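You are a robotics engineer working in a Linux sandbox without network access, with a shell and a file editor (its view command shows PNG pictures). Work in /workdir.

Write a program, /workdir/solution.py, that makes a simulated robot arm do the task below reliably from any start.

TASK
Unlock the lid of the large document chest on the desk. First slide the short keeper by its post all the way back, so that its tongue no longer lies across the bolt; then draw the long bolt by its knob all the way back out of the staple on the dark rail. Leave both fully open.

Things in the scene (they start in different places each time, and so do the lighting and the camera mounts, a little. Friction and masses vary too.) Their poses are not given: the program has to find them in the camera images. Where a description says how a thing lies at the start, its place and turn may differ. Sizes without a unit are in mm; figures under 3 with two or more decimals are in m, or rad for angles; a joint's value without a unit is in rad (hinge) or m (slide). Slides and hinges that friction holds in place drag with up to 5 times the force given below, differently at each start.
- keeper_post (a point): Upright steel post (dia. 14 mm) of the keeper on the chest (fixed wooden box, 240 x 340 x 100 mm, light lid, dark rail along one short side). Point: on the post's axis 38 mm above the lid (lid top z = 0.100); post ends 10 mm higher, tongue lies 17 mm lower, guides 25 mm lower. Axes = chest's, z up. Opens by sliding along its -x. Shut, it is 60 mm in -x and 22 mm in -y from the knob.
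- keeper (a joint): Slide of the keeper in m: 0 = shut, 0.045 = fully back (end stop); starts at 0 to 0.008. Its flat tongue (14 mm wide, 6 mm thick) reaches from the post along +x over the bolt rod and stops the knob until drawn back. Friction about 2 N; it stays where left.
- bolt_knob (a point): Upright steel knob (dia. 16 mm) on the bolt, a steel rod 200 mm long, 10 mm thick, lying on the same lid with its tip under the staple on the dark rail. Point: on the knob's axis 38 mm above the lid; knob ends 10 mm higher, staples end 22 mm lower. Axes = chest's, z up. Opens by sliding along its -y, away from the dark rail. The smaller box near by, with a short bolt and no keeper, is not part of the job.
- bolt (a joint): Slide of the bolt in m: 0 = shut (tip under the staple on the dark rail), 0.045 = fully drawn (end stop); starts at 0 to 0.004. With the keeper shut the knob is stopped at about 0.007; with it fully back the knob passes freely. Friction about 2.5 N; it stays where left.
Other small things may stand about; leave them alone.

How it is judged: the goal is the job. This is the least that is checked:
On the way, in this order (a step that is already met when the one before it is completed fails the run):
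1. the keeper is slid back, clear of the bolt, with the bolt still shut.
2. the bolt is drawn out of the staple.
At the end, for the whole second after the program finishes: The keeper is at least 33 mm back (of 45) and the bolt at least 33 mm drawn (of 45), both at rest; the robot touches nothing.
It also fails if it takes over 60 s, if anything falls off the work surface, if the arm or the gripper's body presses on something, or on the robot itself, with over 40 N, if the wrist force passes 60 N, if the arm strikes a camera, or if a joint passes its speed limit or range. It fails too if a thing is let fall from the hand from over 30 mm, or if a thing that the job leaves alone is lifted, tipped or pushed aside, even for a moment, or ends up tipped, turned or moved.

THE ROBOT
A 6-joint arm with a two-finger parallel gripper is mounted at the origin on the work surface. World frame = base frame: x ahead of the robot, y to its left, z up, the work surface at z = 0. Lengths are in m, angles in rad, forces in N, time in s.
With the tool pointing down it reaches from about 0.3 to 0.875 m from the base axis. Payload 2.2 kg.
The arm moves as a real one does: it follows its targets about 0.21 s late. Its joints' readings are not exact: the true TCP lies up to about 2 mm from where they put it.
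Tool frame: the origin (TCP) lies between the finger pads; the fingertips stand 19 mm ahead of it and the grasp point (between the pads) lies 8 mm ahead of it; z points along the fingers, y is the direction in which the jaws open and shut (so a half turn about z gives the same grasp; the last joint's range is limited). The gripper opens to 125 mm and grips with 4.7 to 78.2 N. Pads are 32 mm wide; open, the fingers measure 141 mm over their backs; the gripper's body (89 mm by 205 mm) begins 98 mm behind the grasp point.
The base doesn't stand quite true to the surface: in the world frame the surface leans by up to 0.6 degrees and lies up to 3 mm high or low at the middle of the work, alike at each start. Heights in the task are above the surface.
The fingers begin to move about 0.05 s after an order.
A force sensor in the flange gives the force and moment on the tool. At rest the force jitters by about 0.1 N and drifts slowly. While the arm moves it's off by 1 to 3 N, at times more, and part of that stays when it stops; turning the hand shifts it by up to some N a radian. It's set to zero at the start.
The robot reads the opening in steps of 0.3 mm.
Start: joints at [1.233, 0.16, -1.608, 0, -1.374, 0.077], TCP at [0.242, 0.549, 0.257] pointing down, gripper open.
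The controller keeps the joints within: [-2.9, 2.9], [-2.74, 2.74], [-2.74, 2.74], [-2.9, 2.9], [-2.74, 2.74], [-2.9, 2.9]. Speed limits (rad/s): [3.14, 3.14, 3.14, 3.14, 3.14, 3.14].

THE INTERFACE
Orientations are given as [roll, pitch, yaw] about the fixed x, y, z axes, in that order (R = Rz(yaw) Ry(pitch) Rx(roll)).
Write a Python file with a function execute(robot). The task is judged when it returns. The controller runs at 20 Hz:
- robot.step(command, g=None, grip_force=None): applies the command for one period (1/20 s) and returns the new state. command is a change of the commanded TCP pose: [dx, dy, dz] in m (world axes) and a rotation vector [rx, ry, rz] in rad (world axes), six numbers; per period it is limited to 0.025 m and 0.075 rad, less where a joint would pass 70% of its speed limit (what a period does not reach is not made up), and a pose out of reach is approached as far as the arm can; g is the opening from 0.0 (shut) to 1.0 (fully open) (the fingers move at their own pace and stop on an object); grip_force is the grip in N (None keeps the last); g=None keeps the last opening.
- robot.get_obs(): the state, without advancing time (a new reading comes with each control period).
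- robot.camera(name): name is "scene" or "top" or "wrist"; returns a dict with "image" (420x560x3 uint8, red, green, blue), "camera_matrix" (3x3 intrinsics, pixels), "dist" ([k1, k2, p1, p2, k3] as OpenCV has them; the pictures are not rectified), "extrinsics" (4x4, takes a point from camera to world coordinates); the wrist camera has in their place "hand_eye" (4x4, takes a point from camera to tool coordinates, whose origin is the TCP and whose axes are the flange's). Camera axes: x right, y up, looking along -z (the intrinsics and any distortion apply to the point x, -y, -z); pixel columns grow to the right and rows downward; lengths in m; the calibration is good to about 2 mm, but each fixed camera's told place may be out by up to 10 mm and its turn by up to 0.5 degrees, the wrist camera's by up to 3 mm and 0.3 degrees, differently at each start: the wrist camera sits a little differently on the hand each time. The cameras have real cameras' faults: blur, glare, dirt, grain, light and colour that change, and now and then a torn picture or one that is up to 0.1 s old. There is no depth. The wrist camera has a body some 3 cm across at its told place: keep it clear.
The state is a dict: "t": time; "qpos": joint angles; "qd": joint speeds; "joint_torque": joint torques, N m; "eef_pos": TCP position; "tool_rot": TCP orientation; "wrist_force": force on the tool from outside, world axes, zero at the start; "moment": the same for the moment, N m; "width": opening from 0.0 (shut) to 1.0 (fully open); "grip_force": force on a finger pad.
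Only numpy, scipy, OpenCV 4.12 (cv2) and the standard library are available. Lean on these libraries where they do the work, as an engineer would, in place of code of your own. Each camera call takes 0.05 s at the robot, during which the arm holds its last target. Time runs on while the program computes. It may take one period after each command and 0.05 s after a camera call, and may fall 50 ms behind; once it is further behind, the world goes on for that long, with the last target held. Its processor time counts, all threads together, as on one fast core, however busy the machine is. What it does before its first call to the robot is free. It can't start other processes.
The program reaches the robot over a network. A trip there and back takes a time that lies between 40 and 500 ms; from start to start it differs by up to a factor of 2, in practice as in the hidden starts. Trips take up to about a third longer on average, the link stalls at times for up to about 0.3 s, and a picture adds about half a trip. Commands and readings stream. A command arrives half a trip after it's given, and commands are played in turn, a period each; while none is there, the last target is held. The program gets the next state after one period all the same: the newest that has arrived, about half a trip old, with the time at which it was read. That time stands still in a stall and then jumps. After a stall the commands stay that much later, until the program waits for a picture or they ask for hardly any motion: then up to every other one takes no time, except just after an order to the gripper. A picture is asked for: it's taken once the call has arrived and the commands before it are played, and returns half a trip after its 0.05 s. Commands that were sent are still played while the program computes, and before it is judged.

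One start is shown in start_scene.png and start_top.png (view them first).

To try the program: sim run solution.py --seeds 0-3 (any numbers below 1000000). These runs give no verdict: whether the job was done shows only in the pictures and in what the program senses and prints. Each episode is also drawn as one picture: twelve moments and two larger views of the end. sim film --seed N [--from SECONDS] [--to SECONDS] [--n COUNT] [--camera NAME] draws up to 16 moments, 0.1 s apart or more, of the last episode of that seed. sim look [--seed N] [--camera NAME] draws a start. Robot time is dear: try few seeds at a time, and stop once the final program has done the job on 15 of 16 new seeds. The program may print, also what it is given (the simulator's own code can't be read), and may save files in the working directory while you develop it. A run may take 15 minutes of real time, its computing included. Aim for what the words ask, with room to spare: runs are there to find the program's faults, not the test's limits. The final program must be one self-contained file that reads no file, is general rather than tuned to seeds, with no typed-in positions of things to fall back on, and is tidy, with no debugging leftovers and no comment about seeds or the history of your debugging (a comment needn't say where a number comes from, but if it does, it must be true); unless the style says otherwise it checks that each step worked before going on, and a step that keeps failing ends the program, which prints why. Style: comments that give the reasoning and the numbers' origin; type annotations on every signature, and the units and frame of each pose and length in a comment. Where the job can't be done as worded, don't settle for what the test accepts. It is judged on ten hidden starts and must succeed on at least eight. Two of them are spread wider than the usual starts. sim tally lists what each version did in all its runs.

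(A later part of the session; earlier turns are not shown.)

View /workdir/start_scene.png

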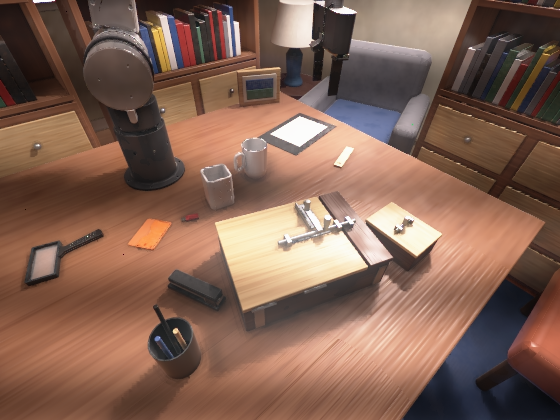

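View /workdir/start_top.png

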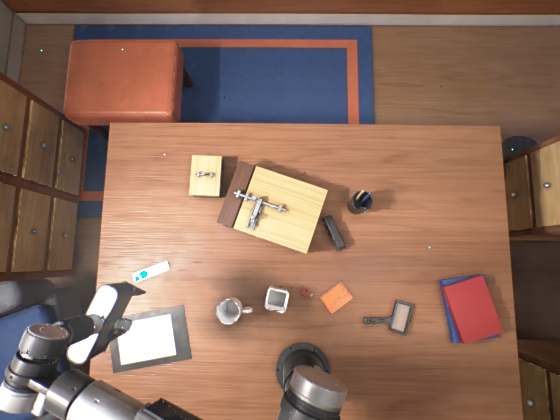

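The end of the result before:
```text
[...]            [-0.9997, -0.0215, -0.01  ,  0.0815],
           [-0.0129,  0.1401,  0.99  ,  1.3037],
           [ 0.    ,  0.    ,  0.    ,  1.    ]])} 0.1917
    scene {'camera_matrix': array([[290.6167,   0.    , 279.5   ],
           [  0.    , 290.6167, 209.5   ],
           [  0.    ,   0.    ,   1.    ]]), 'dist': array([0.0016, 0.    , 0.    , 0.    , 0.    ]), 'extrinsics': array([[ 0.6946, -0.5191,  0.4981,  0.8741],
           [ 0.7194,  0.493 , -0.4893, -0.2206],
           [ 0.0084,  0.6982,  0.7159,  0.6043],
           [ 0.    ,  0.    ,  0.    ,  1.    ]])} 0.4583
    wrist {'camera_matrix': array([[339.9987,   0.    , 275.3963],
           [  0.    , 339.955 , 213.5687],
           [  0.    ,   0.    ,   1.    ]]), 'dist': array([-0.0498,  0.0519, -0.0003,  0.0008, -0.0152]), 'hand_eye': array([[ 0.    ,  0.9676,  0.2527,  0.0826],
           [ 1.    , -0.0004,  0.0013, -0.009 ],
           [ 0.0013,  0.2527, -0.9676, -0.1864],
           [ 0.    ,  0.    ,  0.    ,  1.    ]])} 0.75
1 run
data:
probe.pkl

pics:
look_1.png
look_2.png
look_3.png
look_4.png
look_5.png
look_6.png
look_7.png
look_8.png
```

```bash
cd /workdir; cat > util.py <<'E'
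import numpy as np, cv2
def project(P,K,D,T):
    pc=(P-T[:3,3])@T[:3,:3]*[1,-1,-1]
    x=pc[...,0]/pc[...,2]; y=pc[...,1]/pc[...,2]; r=x*x+y*y
    k=1+r*(D[0]+r*(D[1]+r*D[4]))
    u=x*k+2*D[2]*x*y+D[3]*(r+2*x*x); v=y*k+D[2]*(r+2*y*y)+2*D[3]*x*y
    return np.stack([K[0,0]*u+K[0,2],K[1,1]*v+K[1,2]],-1)
def ortho(c,T,cx,cy,yaw,z,hx,hy,res):
    a,b=np.meshgrid(np.arange(-hx,hx,res),np.arange(hy,-hy,-res))
    P=np.stack([cx+a*np.cos(yaw)-b*np.sin(yaw),cy+a*np.sin(yaw)+b*np.cos(yaw),a*0+z],-1)
    uv=project(P,c['camera_matrix'],c['dist'],T).astype(np.float32)
    return cv2.remap(c['image'],uv[...,0],uv[...,1],cv2.INTER_CUBIC)
E
python3 -c "
from util import *
import pickle
o,d=pickle.load(open('data/probe.pkl','rb'))
im=[ortho(d[n],d[n]['extrinsics'],.55,.05,0,.1,.3,.3,.00075) for n in ('top','scene')]
cv2.imwrite('m.png',np.hstack(im)[...,::-1])"
```

View /workdir/m.png

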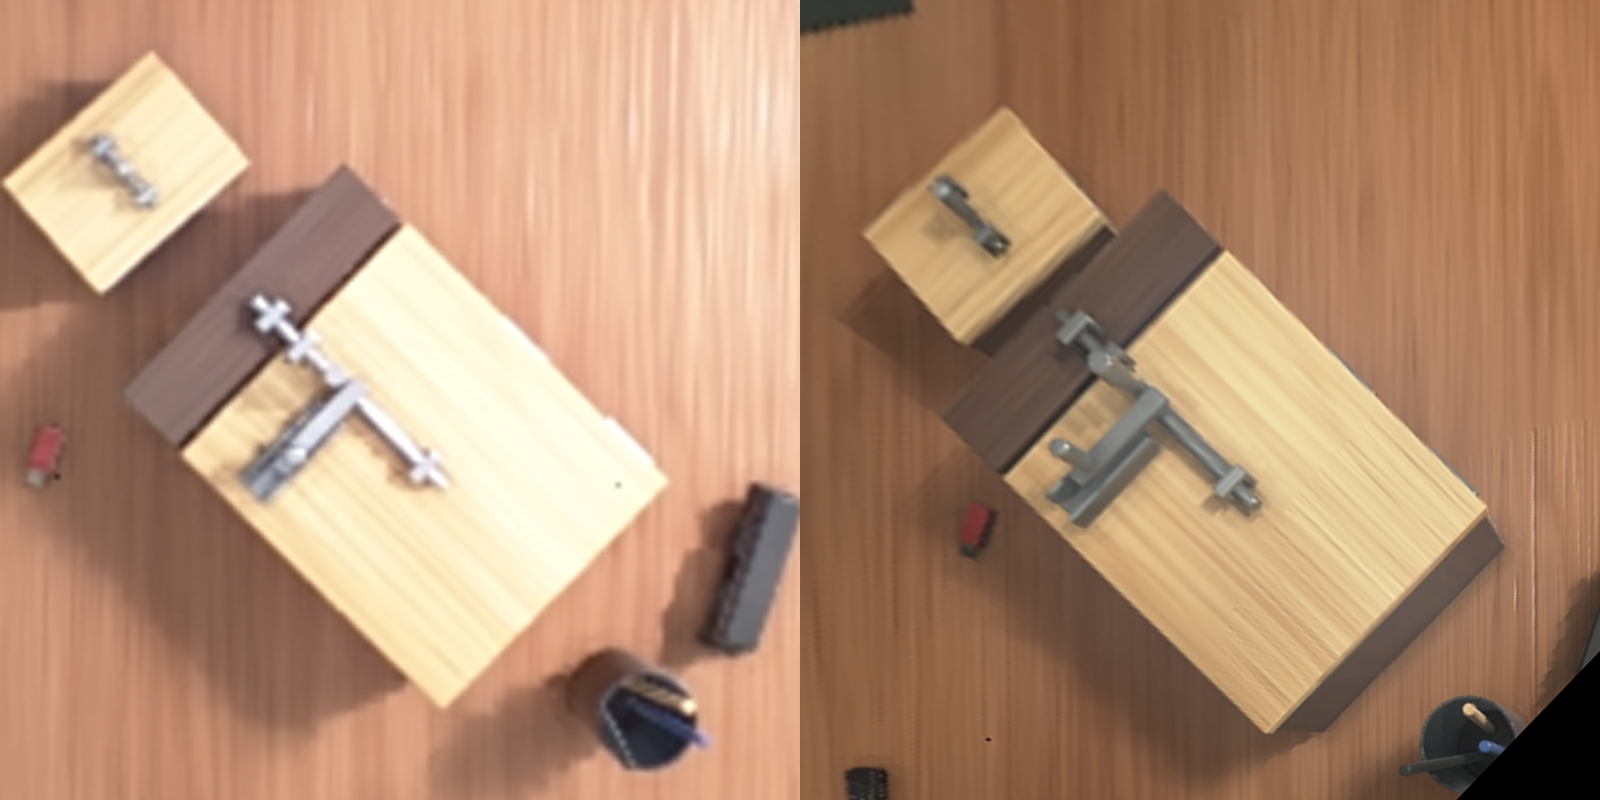

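```bash
cd /workdir; for s in 7 8 9 10 11 12 13 14 15 16 17 18 19 20 21 22 23 24; do sim look --seed $s --camera top >/dev/null; done; ls pics | wc -l
cat > coarse.py <<'E'
from util import *
def rot(a): return np.array([[np.cos(a),-np.sin(a)],[np.sin(a),np.cos(a)]])
def find(c,T):
    res=.006
    xs=np.arange(.0,1.1,res); ys=np.arange(-.7,.7,res)
    X,Y=np.meshgrid(xs,ys)
    uv=project(np.stack([X,Y,X*0+.1],-1),c['camera_matrix'],c['dist'],T).astype(np.float32)
    im=cv2.GaussianBlur(c['image'].astype(np.float32),(0,0),.8)
    g=cv2.remap(np.log(im[...,1]+10),uv[...,0],uv[...,1],cv2.INTER_LINEAR,borderMode=cv2.BORDER_REPLICATE)
    n=40; a,b=np.meshgrid(np.arange(-n,n+1)*res,np.arange(-n,n+1)*res)
    g=g-cv2.GaussianBlur(g,(0,0),5)
    out=[]
    for yaw in np.radians(np.arange(-180,180,4)):
        x=a*np.cos(yaw)+b*np.sin(yaw); y=-a*np.sin(yaw)+b*np.cos(yaw)
        t=np.where((abs(x)<.12)&(abs(y)<.17),np.where(y<.11,1.,-1.),0).astype(np.float32)
        t=cv2.GaussianBlur(t,(0,0),.8)-cv2.GaussianBlur(t,(0,0),5)
        r=cv2.matchTemplate(g,t,cv2.TM_CCOEFF_NORMED); _,m,_,l=cv2.minMaxLoc(r)
        out.append((m,xs[l[0]+n],ys[l[1]+n],yaw))
    out.sort(reverse=True); b=out[0]
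    sec=max(o[0] for o in out if abs((o[3]-b[3]+np.pi)%(2*np.pi)-np.pi)>.4)
    return b,sec
if __name__=='__main__':
    import pickle,time
    o,d=pickle.load(open('data/probe.pkl','rb')); c=d['top']; ims=[]
    for i in list(range(1,7))+list(range(9,27)):
        c['image']=cv2.imread(f'pics/look_{i}.png')[...,::-1].copy()
        t=time.time(); b,s=find(c,c['extrinsics']); print(i,np.round(b,3),round(s,2),round(time.time()-t,2))
        ims.append(ortho(c,c['extrinsics'],b[1],b[2],b[3],.1,.16,.21,.00125)[:336,:256])
    cv2.imwrite('m.png',np.vstack([np.hstack(ims[i:i+8]) for i in (0,8,16)])[...,::-1])
E
python3 coarse.py
```

View /workdir/m.png

```text
26
1 [0.375 0.552 0.02  0.768] 0.37 0.11
2 [0.555 0.504 0.02  2.793] 0.53 0.09
3 [ 0.607  0.66  -0.058  0.07 ] 0.48 0.09
4 [ 0.562  0.624 -0.004 -0.559] 0.42 0.1
5 [ 0.568  0.654 -0.094  2.723] 0.55 0.1
6 [ 0.564  0.648 -0.004 -0.489] 0.52 0.09
9 [ 0.621  0.498  0.08  -0.349] 0.57 0.1
10 [0.528 0.558 0.158 0.349] 0.52 0.1
11 [0.553 0.636 0.074 0.14 ] 0.44 0.09
12 [ 0.544  0.666 -0.088 -0.698] 0.49 0.09
13 [ 0.548  0.516  0.02  -0.768] 0.44 0.09
14 [0.552 0.468 0.158 3.072] 0.44 0.09
15 [0.61  0.576 0.038 3.072] 0.59 0.09
16 [ 0.546  0.672 -0.106 -0.07 ] 0.51 0.09
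17 [ 0.482  0.618 -0.058  2.723] 0.46 0.09
18 [ 0.481  0.78   0.458 -1.536] 0.47 0.09
19 [ 0.492  0.564 -0.178 -3.142] 0.46 0.09
20 [ 0.464  0.618  0.062 -0.489] 0.43 0.09
21 [0.543 0.618 0.068 2.583] 0.51 0.09
22 [0.494 0.636 0.038 0.   ] 0.48 0.09
23 [ 0.603  0.534 -0.022  2.862] 0.58 0.12
24 [ 0.606  0.636 -0.106  0.419] 0.48 0.09
25 [5.410e-01 5.640e-01 2.000e-03 2.932e+00] 0.53 0.09
26 [ 0.622  0.468 -0.094  3.072] 0.55 0.09
```

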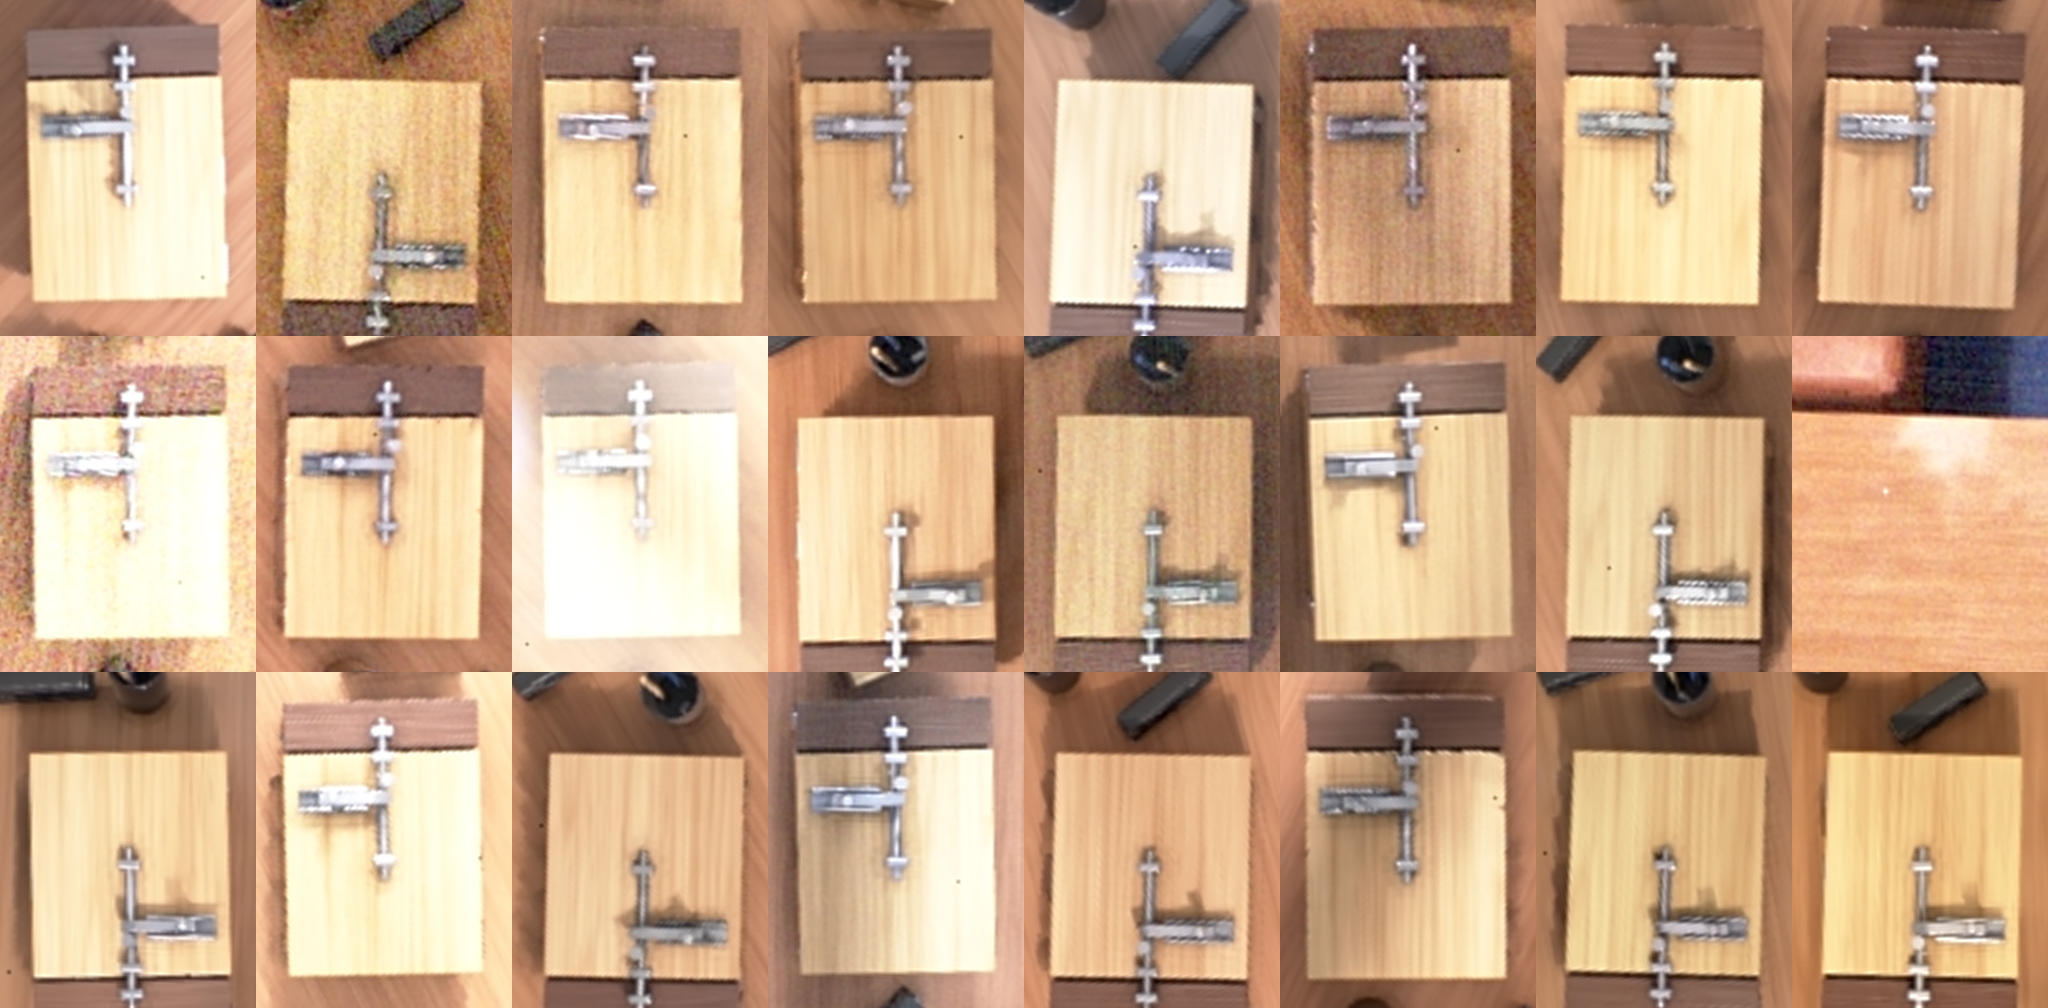

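```bash
cd /workdir; cat > coarse.py <<'E'
from util import *
def band(a): return cv2.GaussianBlur(a,(0,0),.8)-cv2.GaussianBlur(a,(0,0),3)
def find(c,T):
    res=.005
    xs=np.arange(.0,1.15,res); ys=np.arange(-.75,.75,res)
    X,Y=np.meshgrid(xs,ys)
    uv=project(np.stack([X,Y,X*0+.105],-1),c['camera_matrix'],c['dist'],T).astype(np.float32)
    im=np.log(cv2.GaussianBlur(c['image'].astype(np.float32),(0,0),.7)+10)
    g=cv2.remap(im,uv[...,0],uv[...,1],cv2.INTER_LINEAR,borderMode=cv2.BORDER_REPLICATE)
    f1=np.tanh(band(g[...,1])/.06); f2=np.tanh(band(g[...,2]-.5*g[...,0]-.5*g[...,1])/.06)
    n=45; a,b=np.meshgrid(np.arange(-n,n+1)*res,np.arange(-n,n+1)*res)
    out=[]
    for yaw in np.radians(np.arange(-180,180,3)):
        x=a*np.cos(yaw)+b*np.sin(yaw); y=-a*np.sin(yaw)+b*np.cos(yaw)
        t1=np.where((abs(x)<.12)&(abs(y)<.17),np.where(y<.11,1.,-.5),0).astype(np.float32)
        t2=(((abs(x)<.007)&(y>-.05)&(y<.15))|((x>-.105)&(x<0)&(abs(y-.05)<.013))).astype(np.float32)
        r1=cv2.matchTemplate(f1,band(t1),cv2.TM_CCOEFF_NORMED);r2=cv2.matchTemplate(f2,band(t2),cv2.TM_CCOEFF_NORMED)
        r=np.minimum(r1,r2)+(r1+r2)/2; _,m,_,l=cv2.minMaxLoc(r)
        out.append((m,xs[l[0]+n],ys[l[1]+n],yaw,r1[l[1],l[0]],r2[l[1],l[0]]))
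    out.sort(reverse=True); b=out[0]
    sec=max(o[0] for o in out if abs((o[3]-b[3]+np.pi)%(2*np.pi)-np.pi)>.4)
    return b,sec
if __name__=='__main__':
    import pickle,time
    np.set_printoptions(suppress=True)
    o,d=pickle.load(open('data/probe.pkl','rb')); c=d['top']; ims=[]
    print(find(d['scene'],d['scene']['extrinsics']))
    for i in list(range(1,7))+list(range(9,27)):
        c['image']=cv2.imread(f'pics/look_{i}.png')[...,::-1].copy()
        t=time.time(); b,s=find(c,c['extrinsics']); print(i,np.round(b,3),round(s,2),round(time.time()-t,2))
        ims.append(ortho(c,c['extrinsics'],b[1],b[2],b[3],.1,.16,.21,.00125)[:336,:256])
    cv2.imwrite('m.png',np.vstack([np.hstack(ims[i:i+8]) for i in (0,8,16)])[...,::-1])
E
python3 coarse.py
```

View /workdir/m.png

```text
((0.8261572122573853, np.float64(0.56), np.float64(0.005000000000000671), np.float64(0.7853981633974483), np.float32(0.4450939), np.float32(0.40240684)), 0.3860899806022644)
1 [0.87  0.55  0.02  0.785 0.432 0.445] 0.32 0.49
2 [ 0.726  0.525  0.07  -0.367  0.55   0.301] 0.34 0.42
3 [ 1.085  0.665 -0.055  0.052  0.615  0.518] 0.41 0.44
4 [ 1.112  0.625 -0.005 -0.576  0.591  0.544] 0.37 0.49
5 [ 0.947  0.68  -0.04  -0.471  0.557  0.445] 0.45 0.46
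6 [ 0.841  0.65  -0.005 -0.471  0.562  0.374] 0.31 0.51
9 [ 1.119  0.495  0.085 -0.367  0.654  0.528] 0.43 0.5
10 [1.145 0.56  0.155 0.314 0.634 0.552] 0.37 0.42
11 [0.755 0.64  0.075 0.157 0.571 0.313] 0.34 0.46
12 [ 0.962  0.665 -0.09  -0.733  0.549  0.458] 0.35 0.49
13 [ 0.919  0.52   0.02  -0.733  0.58   0.419] 0.35 0.41
14 [ 0.86   0.475  0.22  -0.052  0.485  0.411] 0.37 0.43
15 [ 1.061  0.58   0.095 -0.052  0.571  0.517] 0.35 0.42
16 [ 1.137  0.675 -0.105 -0.052  0.562  0.587] 0.4 0.56
17 [ 0.999  0.64  -0.005 -0.471  0.499  0.5  ] 0.33 0.48
18 [ 0.835  0.5   -0.05  -0.052  0.509  0.387] 0.44 0.47
19 [ 1.106  0.56  -0.12   0.     0.546  0.574] 0.39 0.46
20 [ 0.868  0.615  0.065 -0.471  0.57   0.388] 0.36 0.56
21 [ 1.     0.65   0.125 -0.576  0.538  0.487] 0.4 0.57
22 [1.149 0.635 0.04  0.    0.587 0.571] 0.43 0.46
23 [ 1.099  0.555  0.035 -0.314  0.613  0.528] 0.35 0.42
24 [ 1.085  0.635 -0.105  0.419  0.62   0.517] 0.4 0.51
25 [ 1.16   0.575  0.06  -0.262  0.601  0.573] 0.44 0.46
26 [ 0.947  0.47  -0.035 -0.105  0.618  0.425] 0.36 0.43
```

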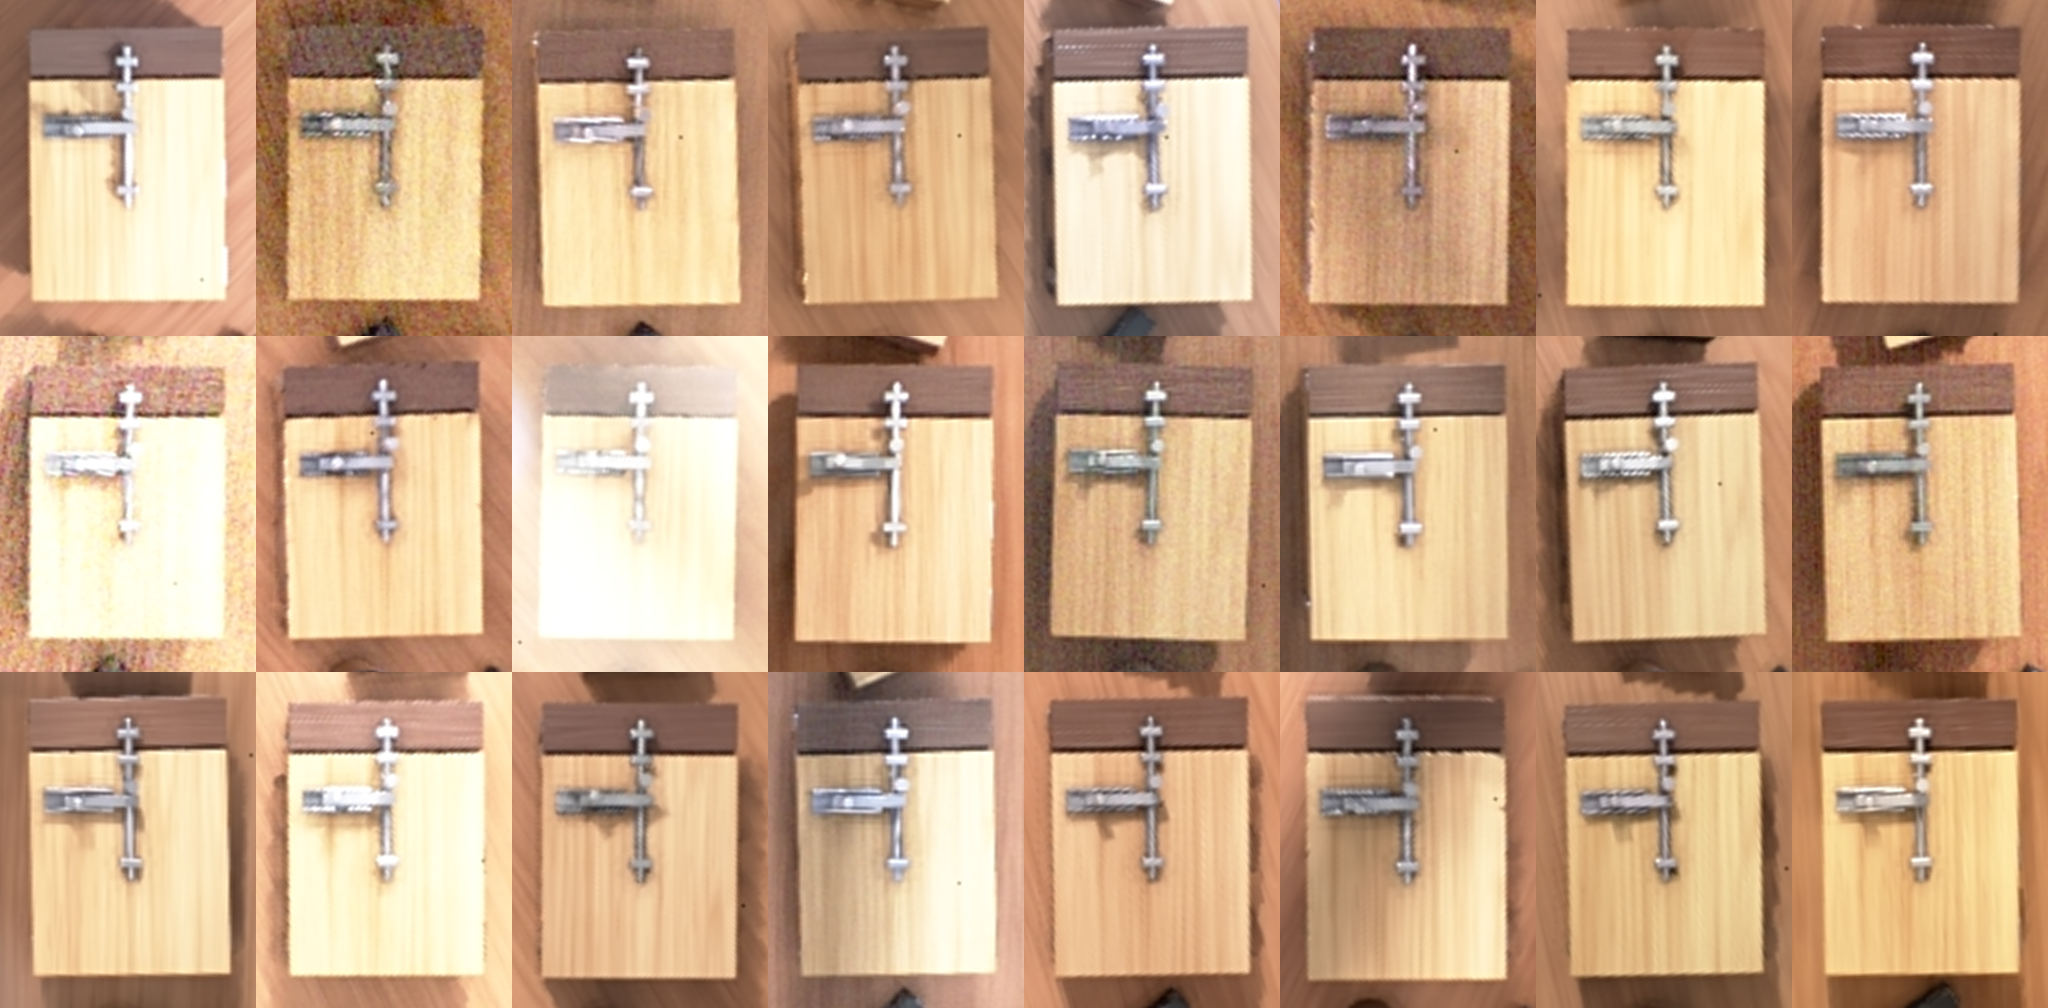

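```bash
cd /workdir; (cat util.py; sed -n '2,/return b,sec/p' coarse.py; cat <<'E'
import pickle
from scipy.spatial.transform import Rotation as Rot
def down(y): return Rot.from_euler('xyz',[np.pi,0,y])
def execute(robot):
    np.set_printoptions(precision=4, suppress=True)
    top=robot.camera('top'); sc=robot.camera('scene'); b,_=find(top,top['extrinsics']); print(b)
    _,cx,cy,th=b[:4]
    o=robot.get_obs(); st={'p':o['eef_pos'].copy(),'R':Rot.from_euler('xyz',o['tool_rot'])}
    log=[]
    def W(x,y,z): return np.array([cx+x*np.cos(th)-y*np.sin(th),cy+x*np.sin(th)+y*np.cos(th),z])
    def move(p,yaw,g=None):
        dp=p-st['p']; dr=(down(yaw)*st['R'].inv()).as_rotvec()
        n=int(max(np.linalg.norm(dp)/.011,np.linalg.norm(dr)/.04,6))
        s=np.diff((1-np.cos(np.linspace(0,np.pi,n+1)))/2)
        for k in s: log.append(robot.step(np.r_[dp*k,dr*k],g))
        st['p']=p; st['R']=down(yaw)
        for k in range(22): log.append(robot.step(np.zeros(6),g))
        o=log[-1]; print(o['t'],o['eef_pos']-p,(Rot.from_euler('xyz',o['tool_rot'])*down(yaw).inv()).as_rotvec(),o['qpos'],o['wrist_force'])
    views=[]
    for (x,y,z,a) in [(-.02,.04,.26,90),(-.03,.03,.19,90),(-.03,.05,.19,0),(-.03,.06,.19,-90)]:
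        move(W(x,y,z),th+np.radians(a))
        c=robot.camera('wrist'); views.append((c,robot.get_obs()))
    pickle.dump((b,views,log,top,sc),open('data/v_%d_%d.pkl'%(round(cx*1000),round(th*100)),'wb'))
E
) > probe2.py; sim run probe2.py --seeds 1-2; ls data
python3 -c "
import pickle,glob,cv2,numpy as np
R=[]
for f in sorted(glob.glob('data/v_*')):
    b,v,*_=pickle.load(open(f,'rb')); R.append(np.hstack([c['image'] for c,o in v]))
cv2.imwrite('m.png',np.vstack(R)[...,::-1])"
```

View /workdir/m.png

```text
seed 1: ran (14.43 s, 0.17 s of it while the program computed)
  peaks (forces smoothed over 0.04 s; joint_speed as a share of its limit): {'wrist_N': 3.4, 'joint_speed': 0.45}
  printed:
    (0.8709893226623535, np.float64(0.55), np.float64(0.020000000000000684), np.float64(0.7853981633974483), np.float32(0.43187922), np.float32(0.44634098))
    4.3333 [ 0.0009 -0.0002  0.0002] [ 0.0019 -0.0016  0.0005] [ 0.1556 -0.0659 -1.8366  0.0017 -1.369  -2.2014] [ 1.5508  6.4654 -0.6144]
    6.0333 [ 0.0011 -0.0002  0.0003] [ 0.0021 -0.0019  0.0004] [ 0.128  -0.0197 -1.925   0.002  -1.2341 -2.2293] [1.2061 5.1171 0.6855]
    9.4 [ 0.001  -0.0003  0.0002] [-0.0016 -0.002   0.0005] [ 0.1627 -0.0533 -1.9585 -0.002  -1.2347 -0.6225] [-1.147  -0.6214 -0.0663]
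    12.7667 [ 0.001  -0.0003  0.0002] [-0.002   0.0016  0.0004] [ 0.1791 -0.0665 -1.971  -0.0018 -1.239   0.9647] [-7.2226  2.4018  0.8925]
seed 2: ran (14.71 s, 0.15 s of it while the program computed)
  peaks (forces smoothed over 0.04 s; joint_speed as a share of its limit): {'wrist_N': 3.45, 'joint_speed': 0.4}
  printed:
    (0.7407218217849731, np.float64(0.54), np.float64(0.05000000000000071), np.float64(-0.3665191429188092), np.float32(0.5356072), np.float32(0.3152788))
    4.325 [ 0.001  -0.0003  0.0002] [-0.0009 -0.0026  0.0006] [ 0.2593  0.0215 -1.7511 -0.0016 -1.3668 -0.9453] [ 0.3186 -0.1262  0.5829]
    6.0833 [ 0.0011 -0.0001  0.0005] [-0.0002 -0.0028  0.0003] [ 0.2549  0.0348 -1.8703 -0.0009 -1.2339 -0.9494] [-0.0131 -0.2027  0.1505]
    9.525 [ 0.001  -0.0004  0.0001] [-0.0029  0.0006  0.0006] [ 0.2856  0.0637 -1.8411 -0.0027 -1.2381  0.6524] [-2.4002 -1.9123 -0.2106]
    12.8917 [ 0.0009 -0.0003  0.0002] [0.0007 0.0025 0.0004] [ 0.2977  0.0778 -1.8257  0.0015 -1.2403  2.2342] [-2.9876  0.9261  0.3423]
seed 1 drawn, picture: /workdir/pics/film_3_1.png
seed 2 drawn, picture: /workdir/pics/film_3_2.png
2 run
probe.pkl
v_540_-37.pkl
v_550_79.pkl
```

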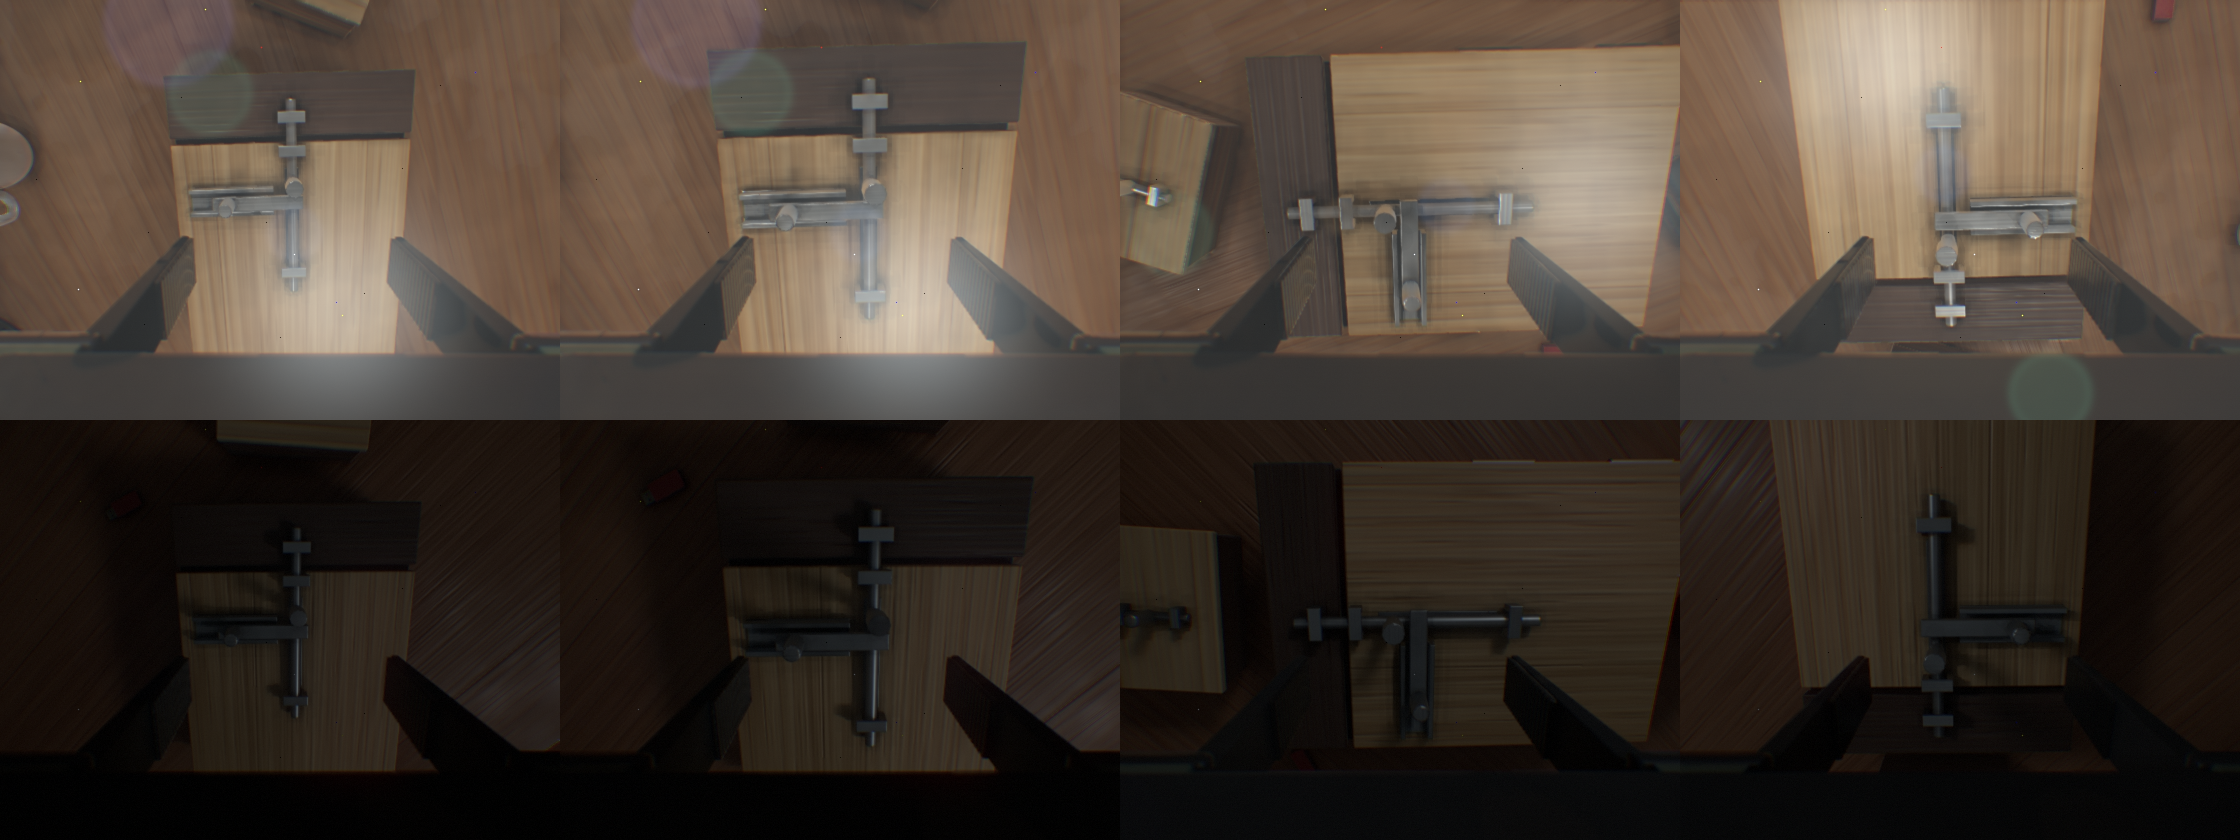

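```bash
cd /workdir; cat > meas.py <<'E'
from util import *
import pickle,sys
from scipy.spatial.transform import Rotation as Rot
def Tw(c,o):
    T=np.eye(4);T[:3,:3]=Rot.from_euler('xyz',o['tool_rot']).as_matrix();T[:3,3]=o['eef_pos'];return T@c['hand_eye']
b,v,*_=pickle.load(open('data/v_540_-37.pkl','rb'))
z=float(sys.argv[1]); ims=[]
for c,o in v[1:]:
    c['image']=np.clip(255*(c['image']/90.)**.7,0,255).astype(np.uint8)
    im=ortho(c,Tw(c,o),b[1],b[2],b[3]+.005,z,.14,.2,.0004)[:800,:700].copy()
    for x in range(-120,140,20):
        u=int((x+140)/.4); cv2.line(im,(u,0),(u,12),(255,255,0));cv2.putText(im,str(x),(u-10,24),0,.4,(255,255,0))
    for y in range(-100,200,20):
        u=int((200-y)/.4); cv2.line(im,(0,u),(12,u),(255,255,0));cv2.putText(im,str(y),(14,u+4),0,.4,(255,255,0))
    ims.append(im)
cv2.imwrite(sys.argv[2],np.hstack(ims)[...,::-1])
E
python3 meas.py .1 m.png; python3 meas.py .116 m2.png
```

View /workdir/m.png

View /workdir/m2.png

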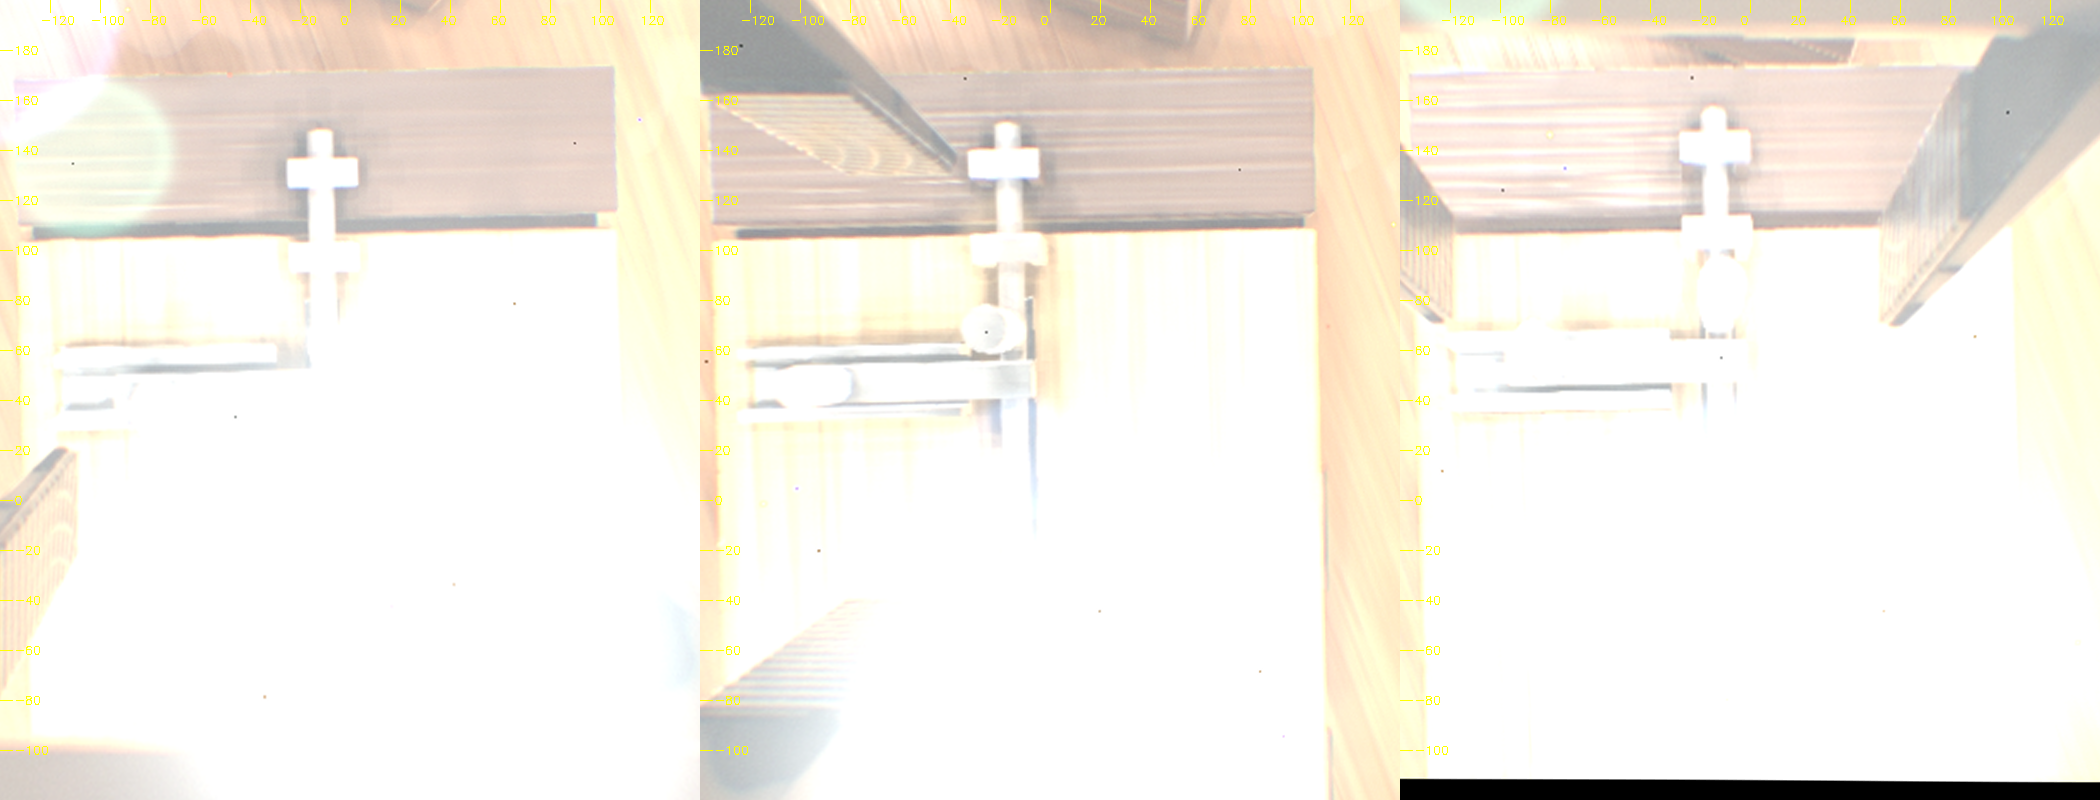

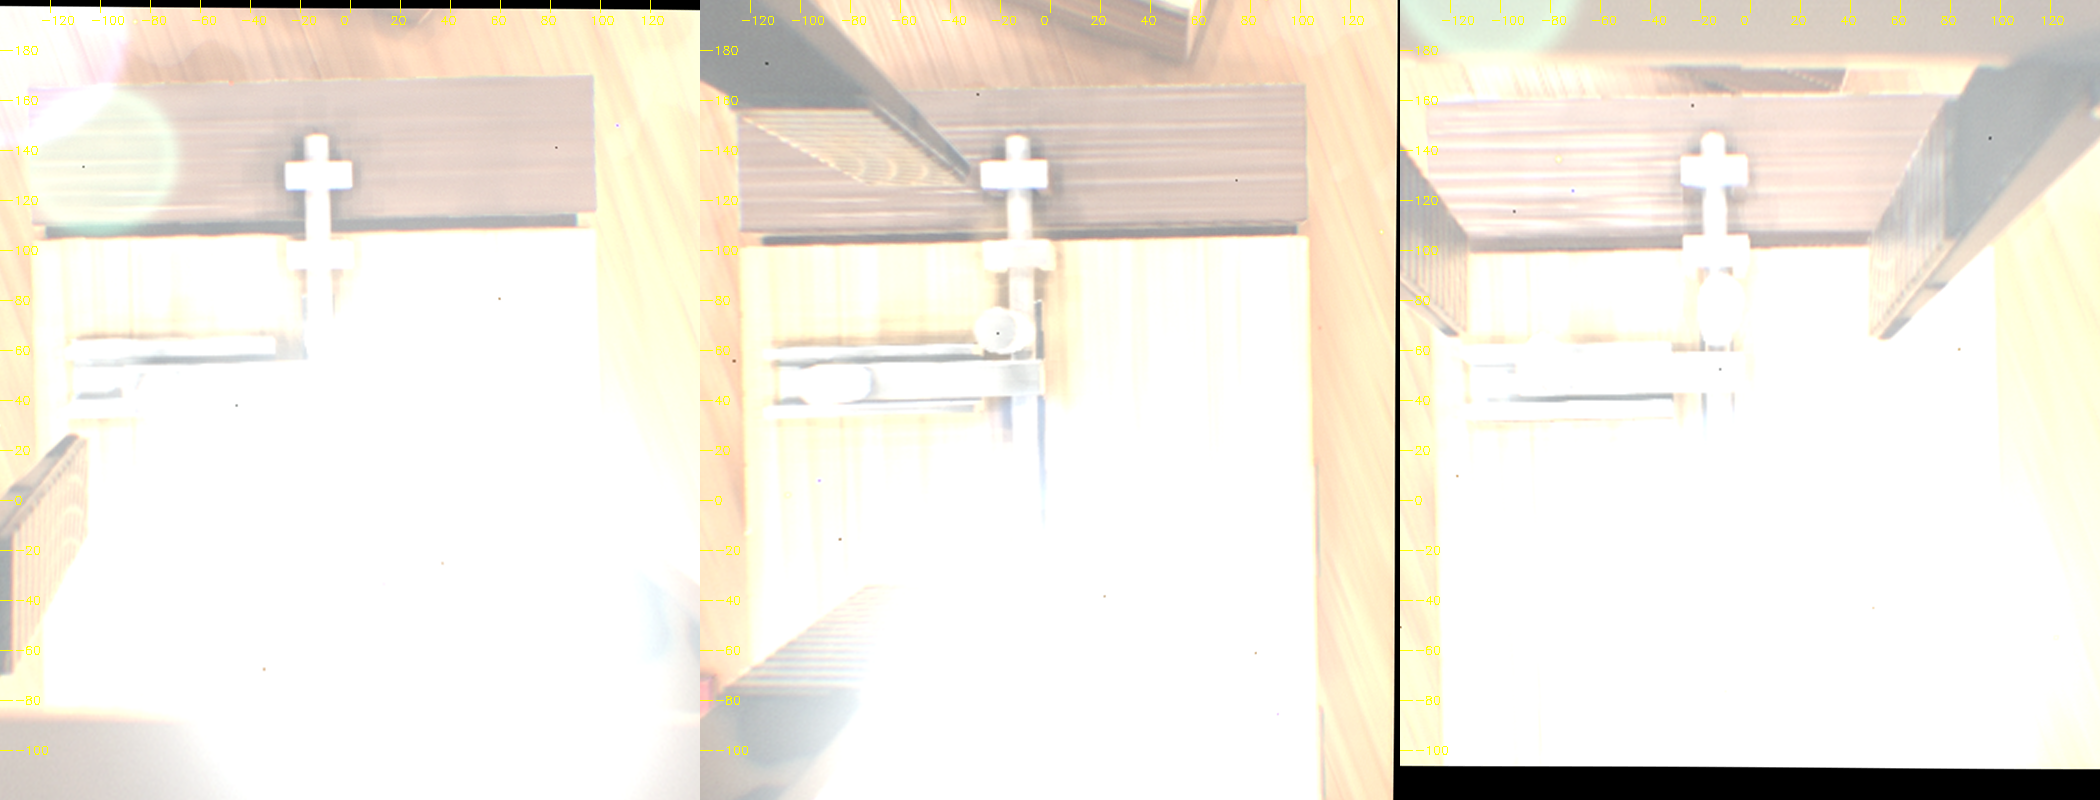

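```bash
cd /workdir; sed -i 's/v_540_-37/v_550_79/; s/b\[3\]+.005/b[3]+float(sys.argv[3])/' meas.py; python3 meas.py .1 m.png 0; python3 meas.py .116 m2.png 0
```

View /workdir/m.png

View /workdir/m2.png

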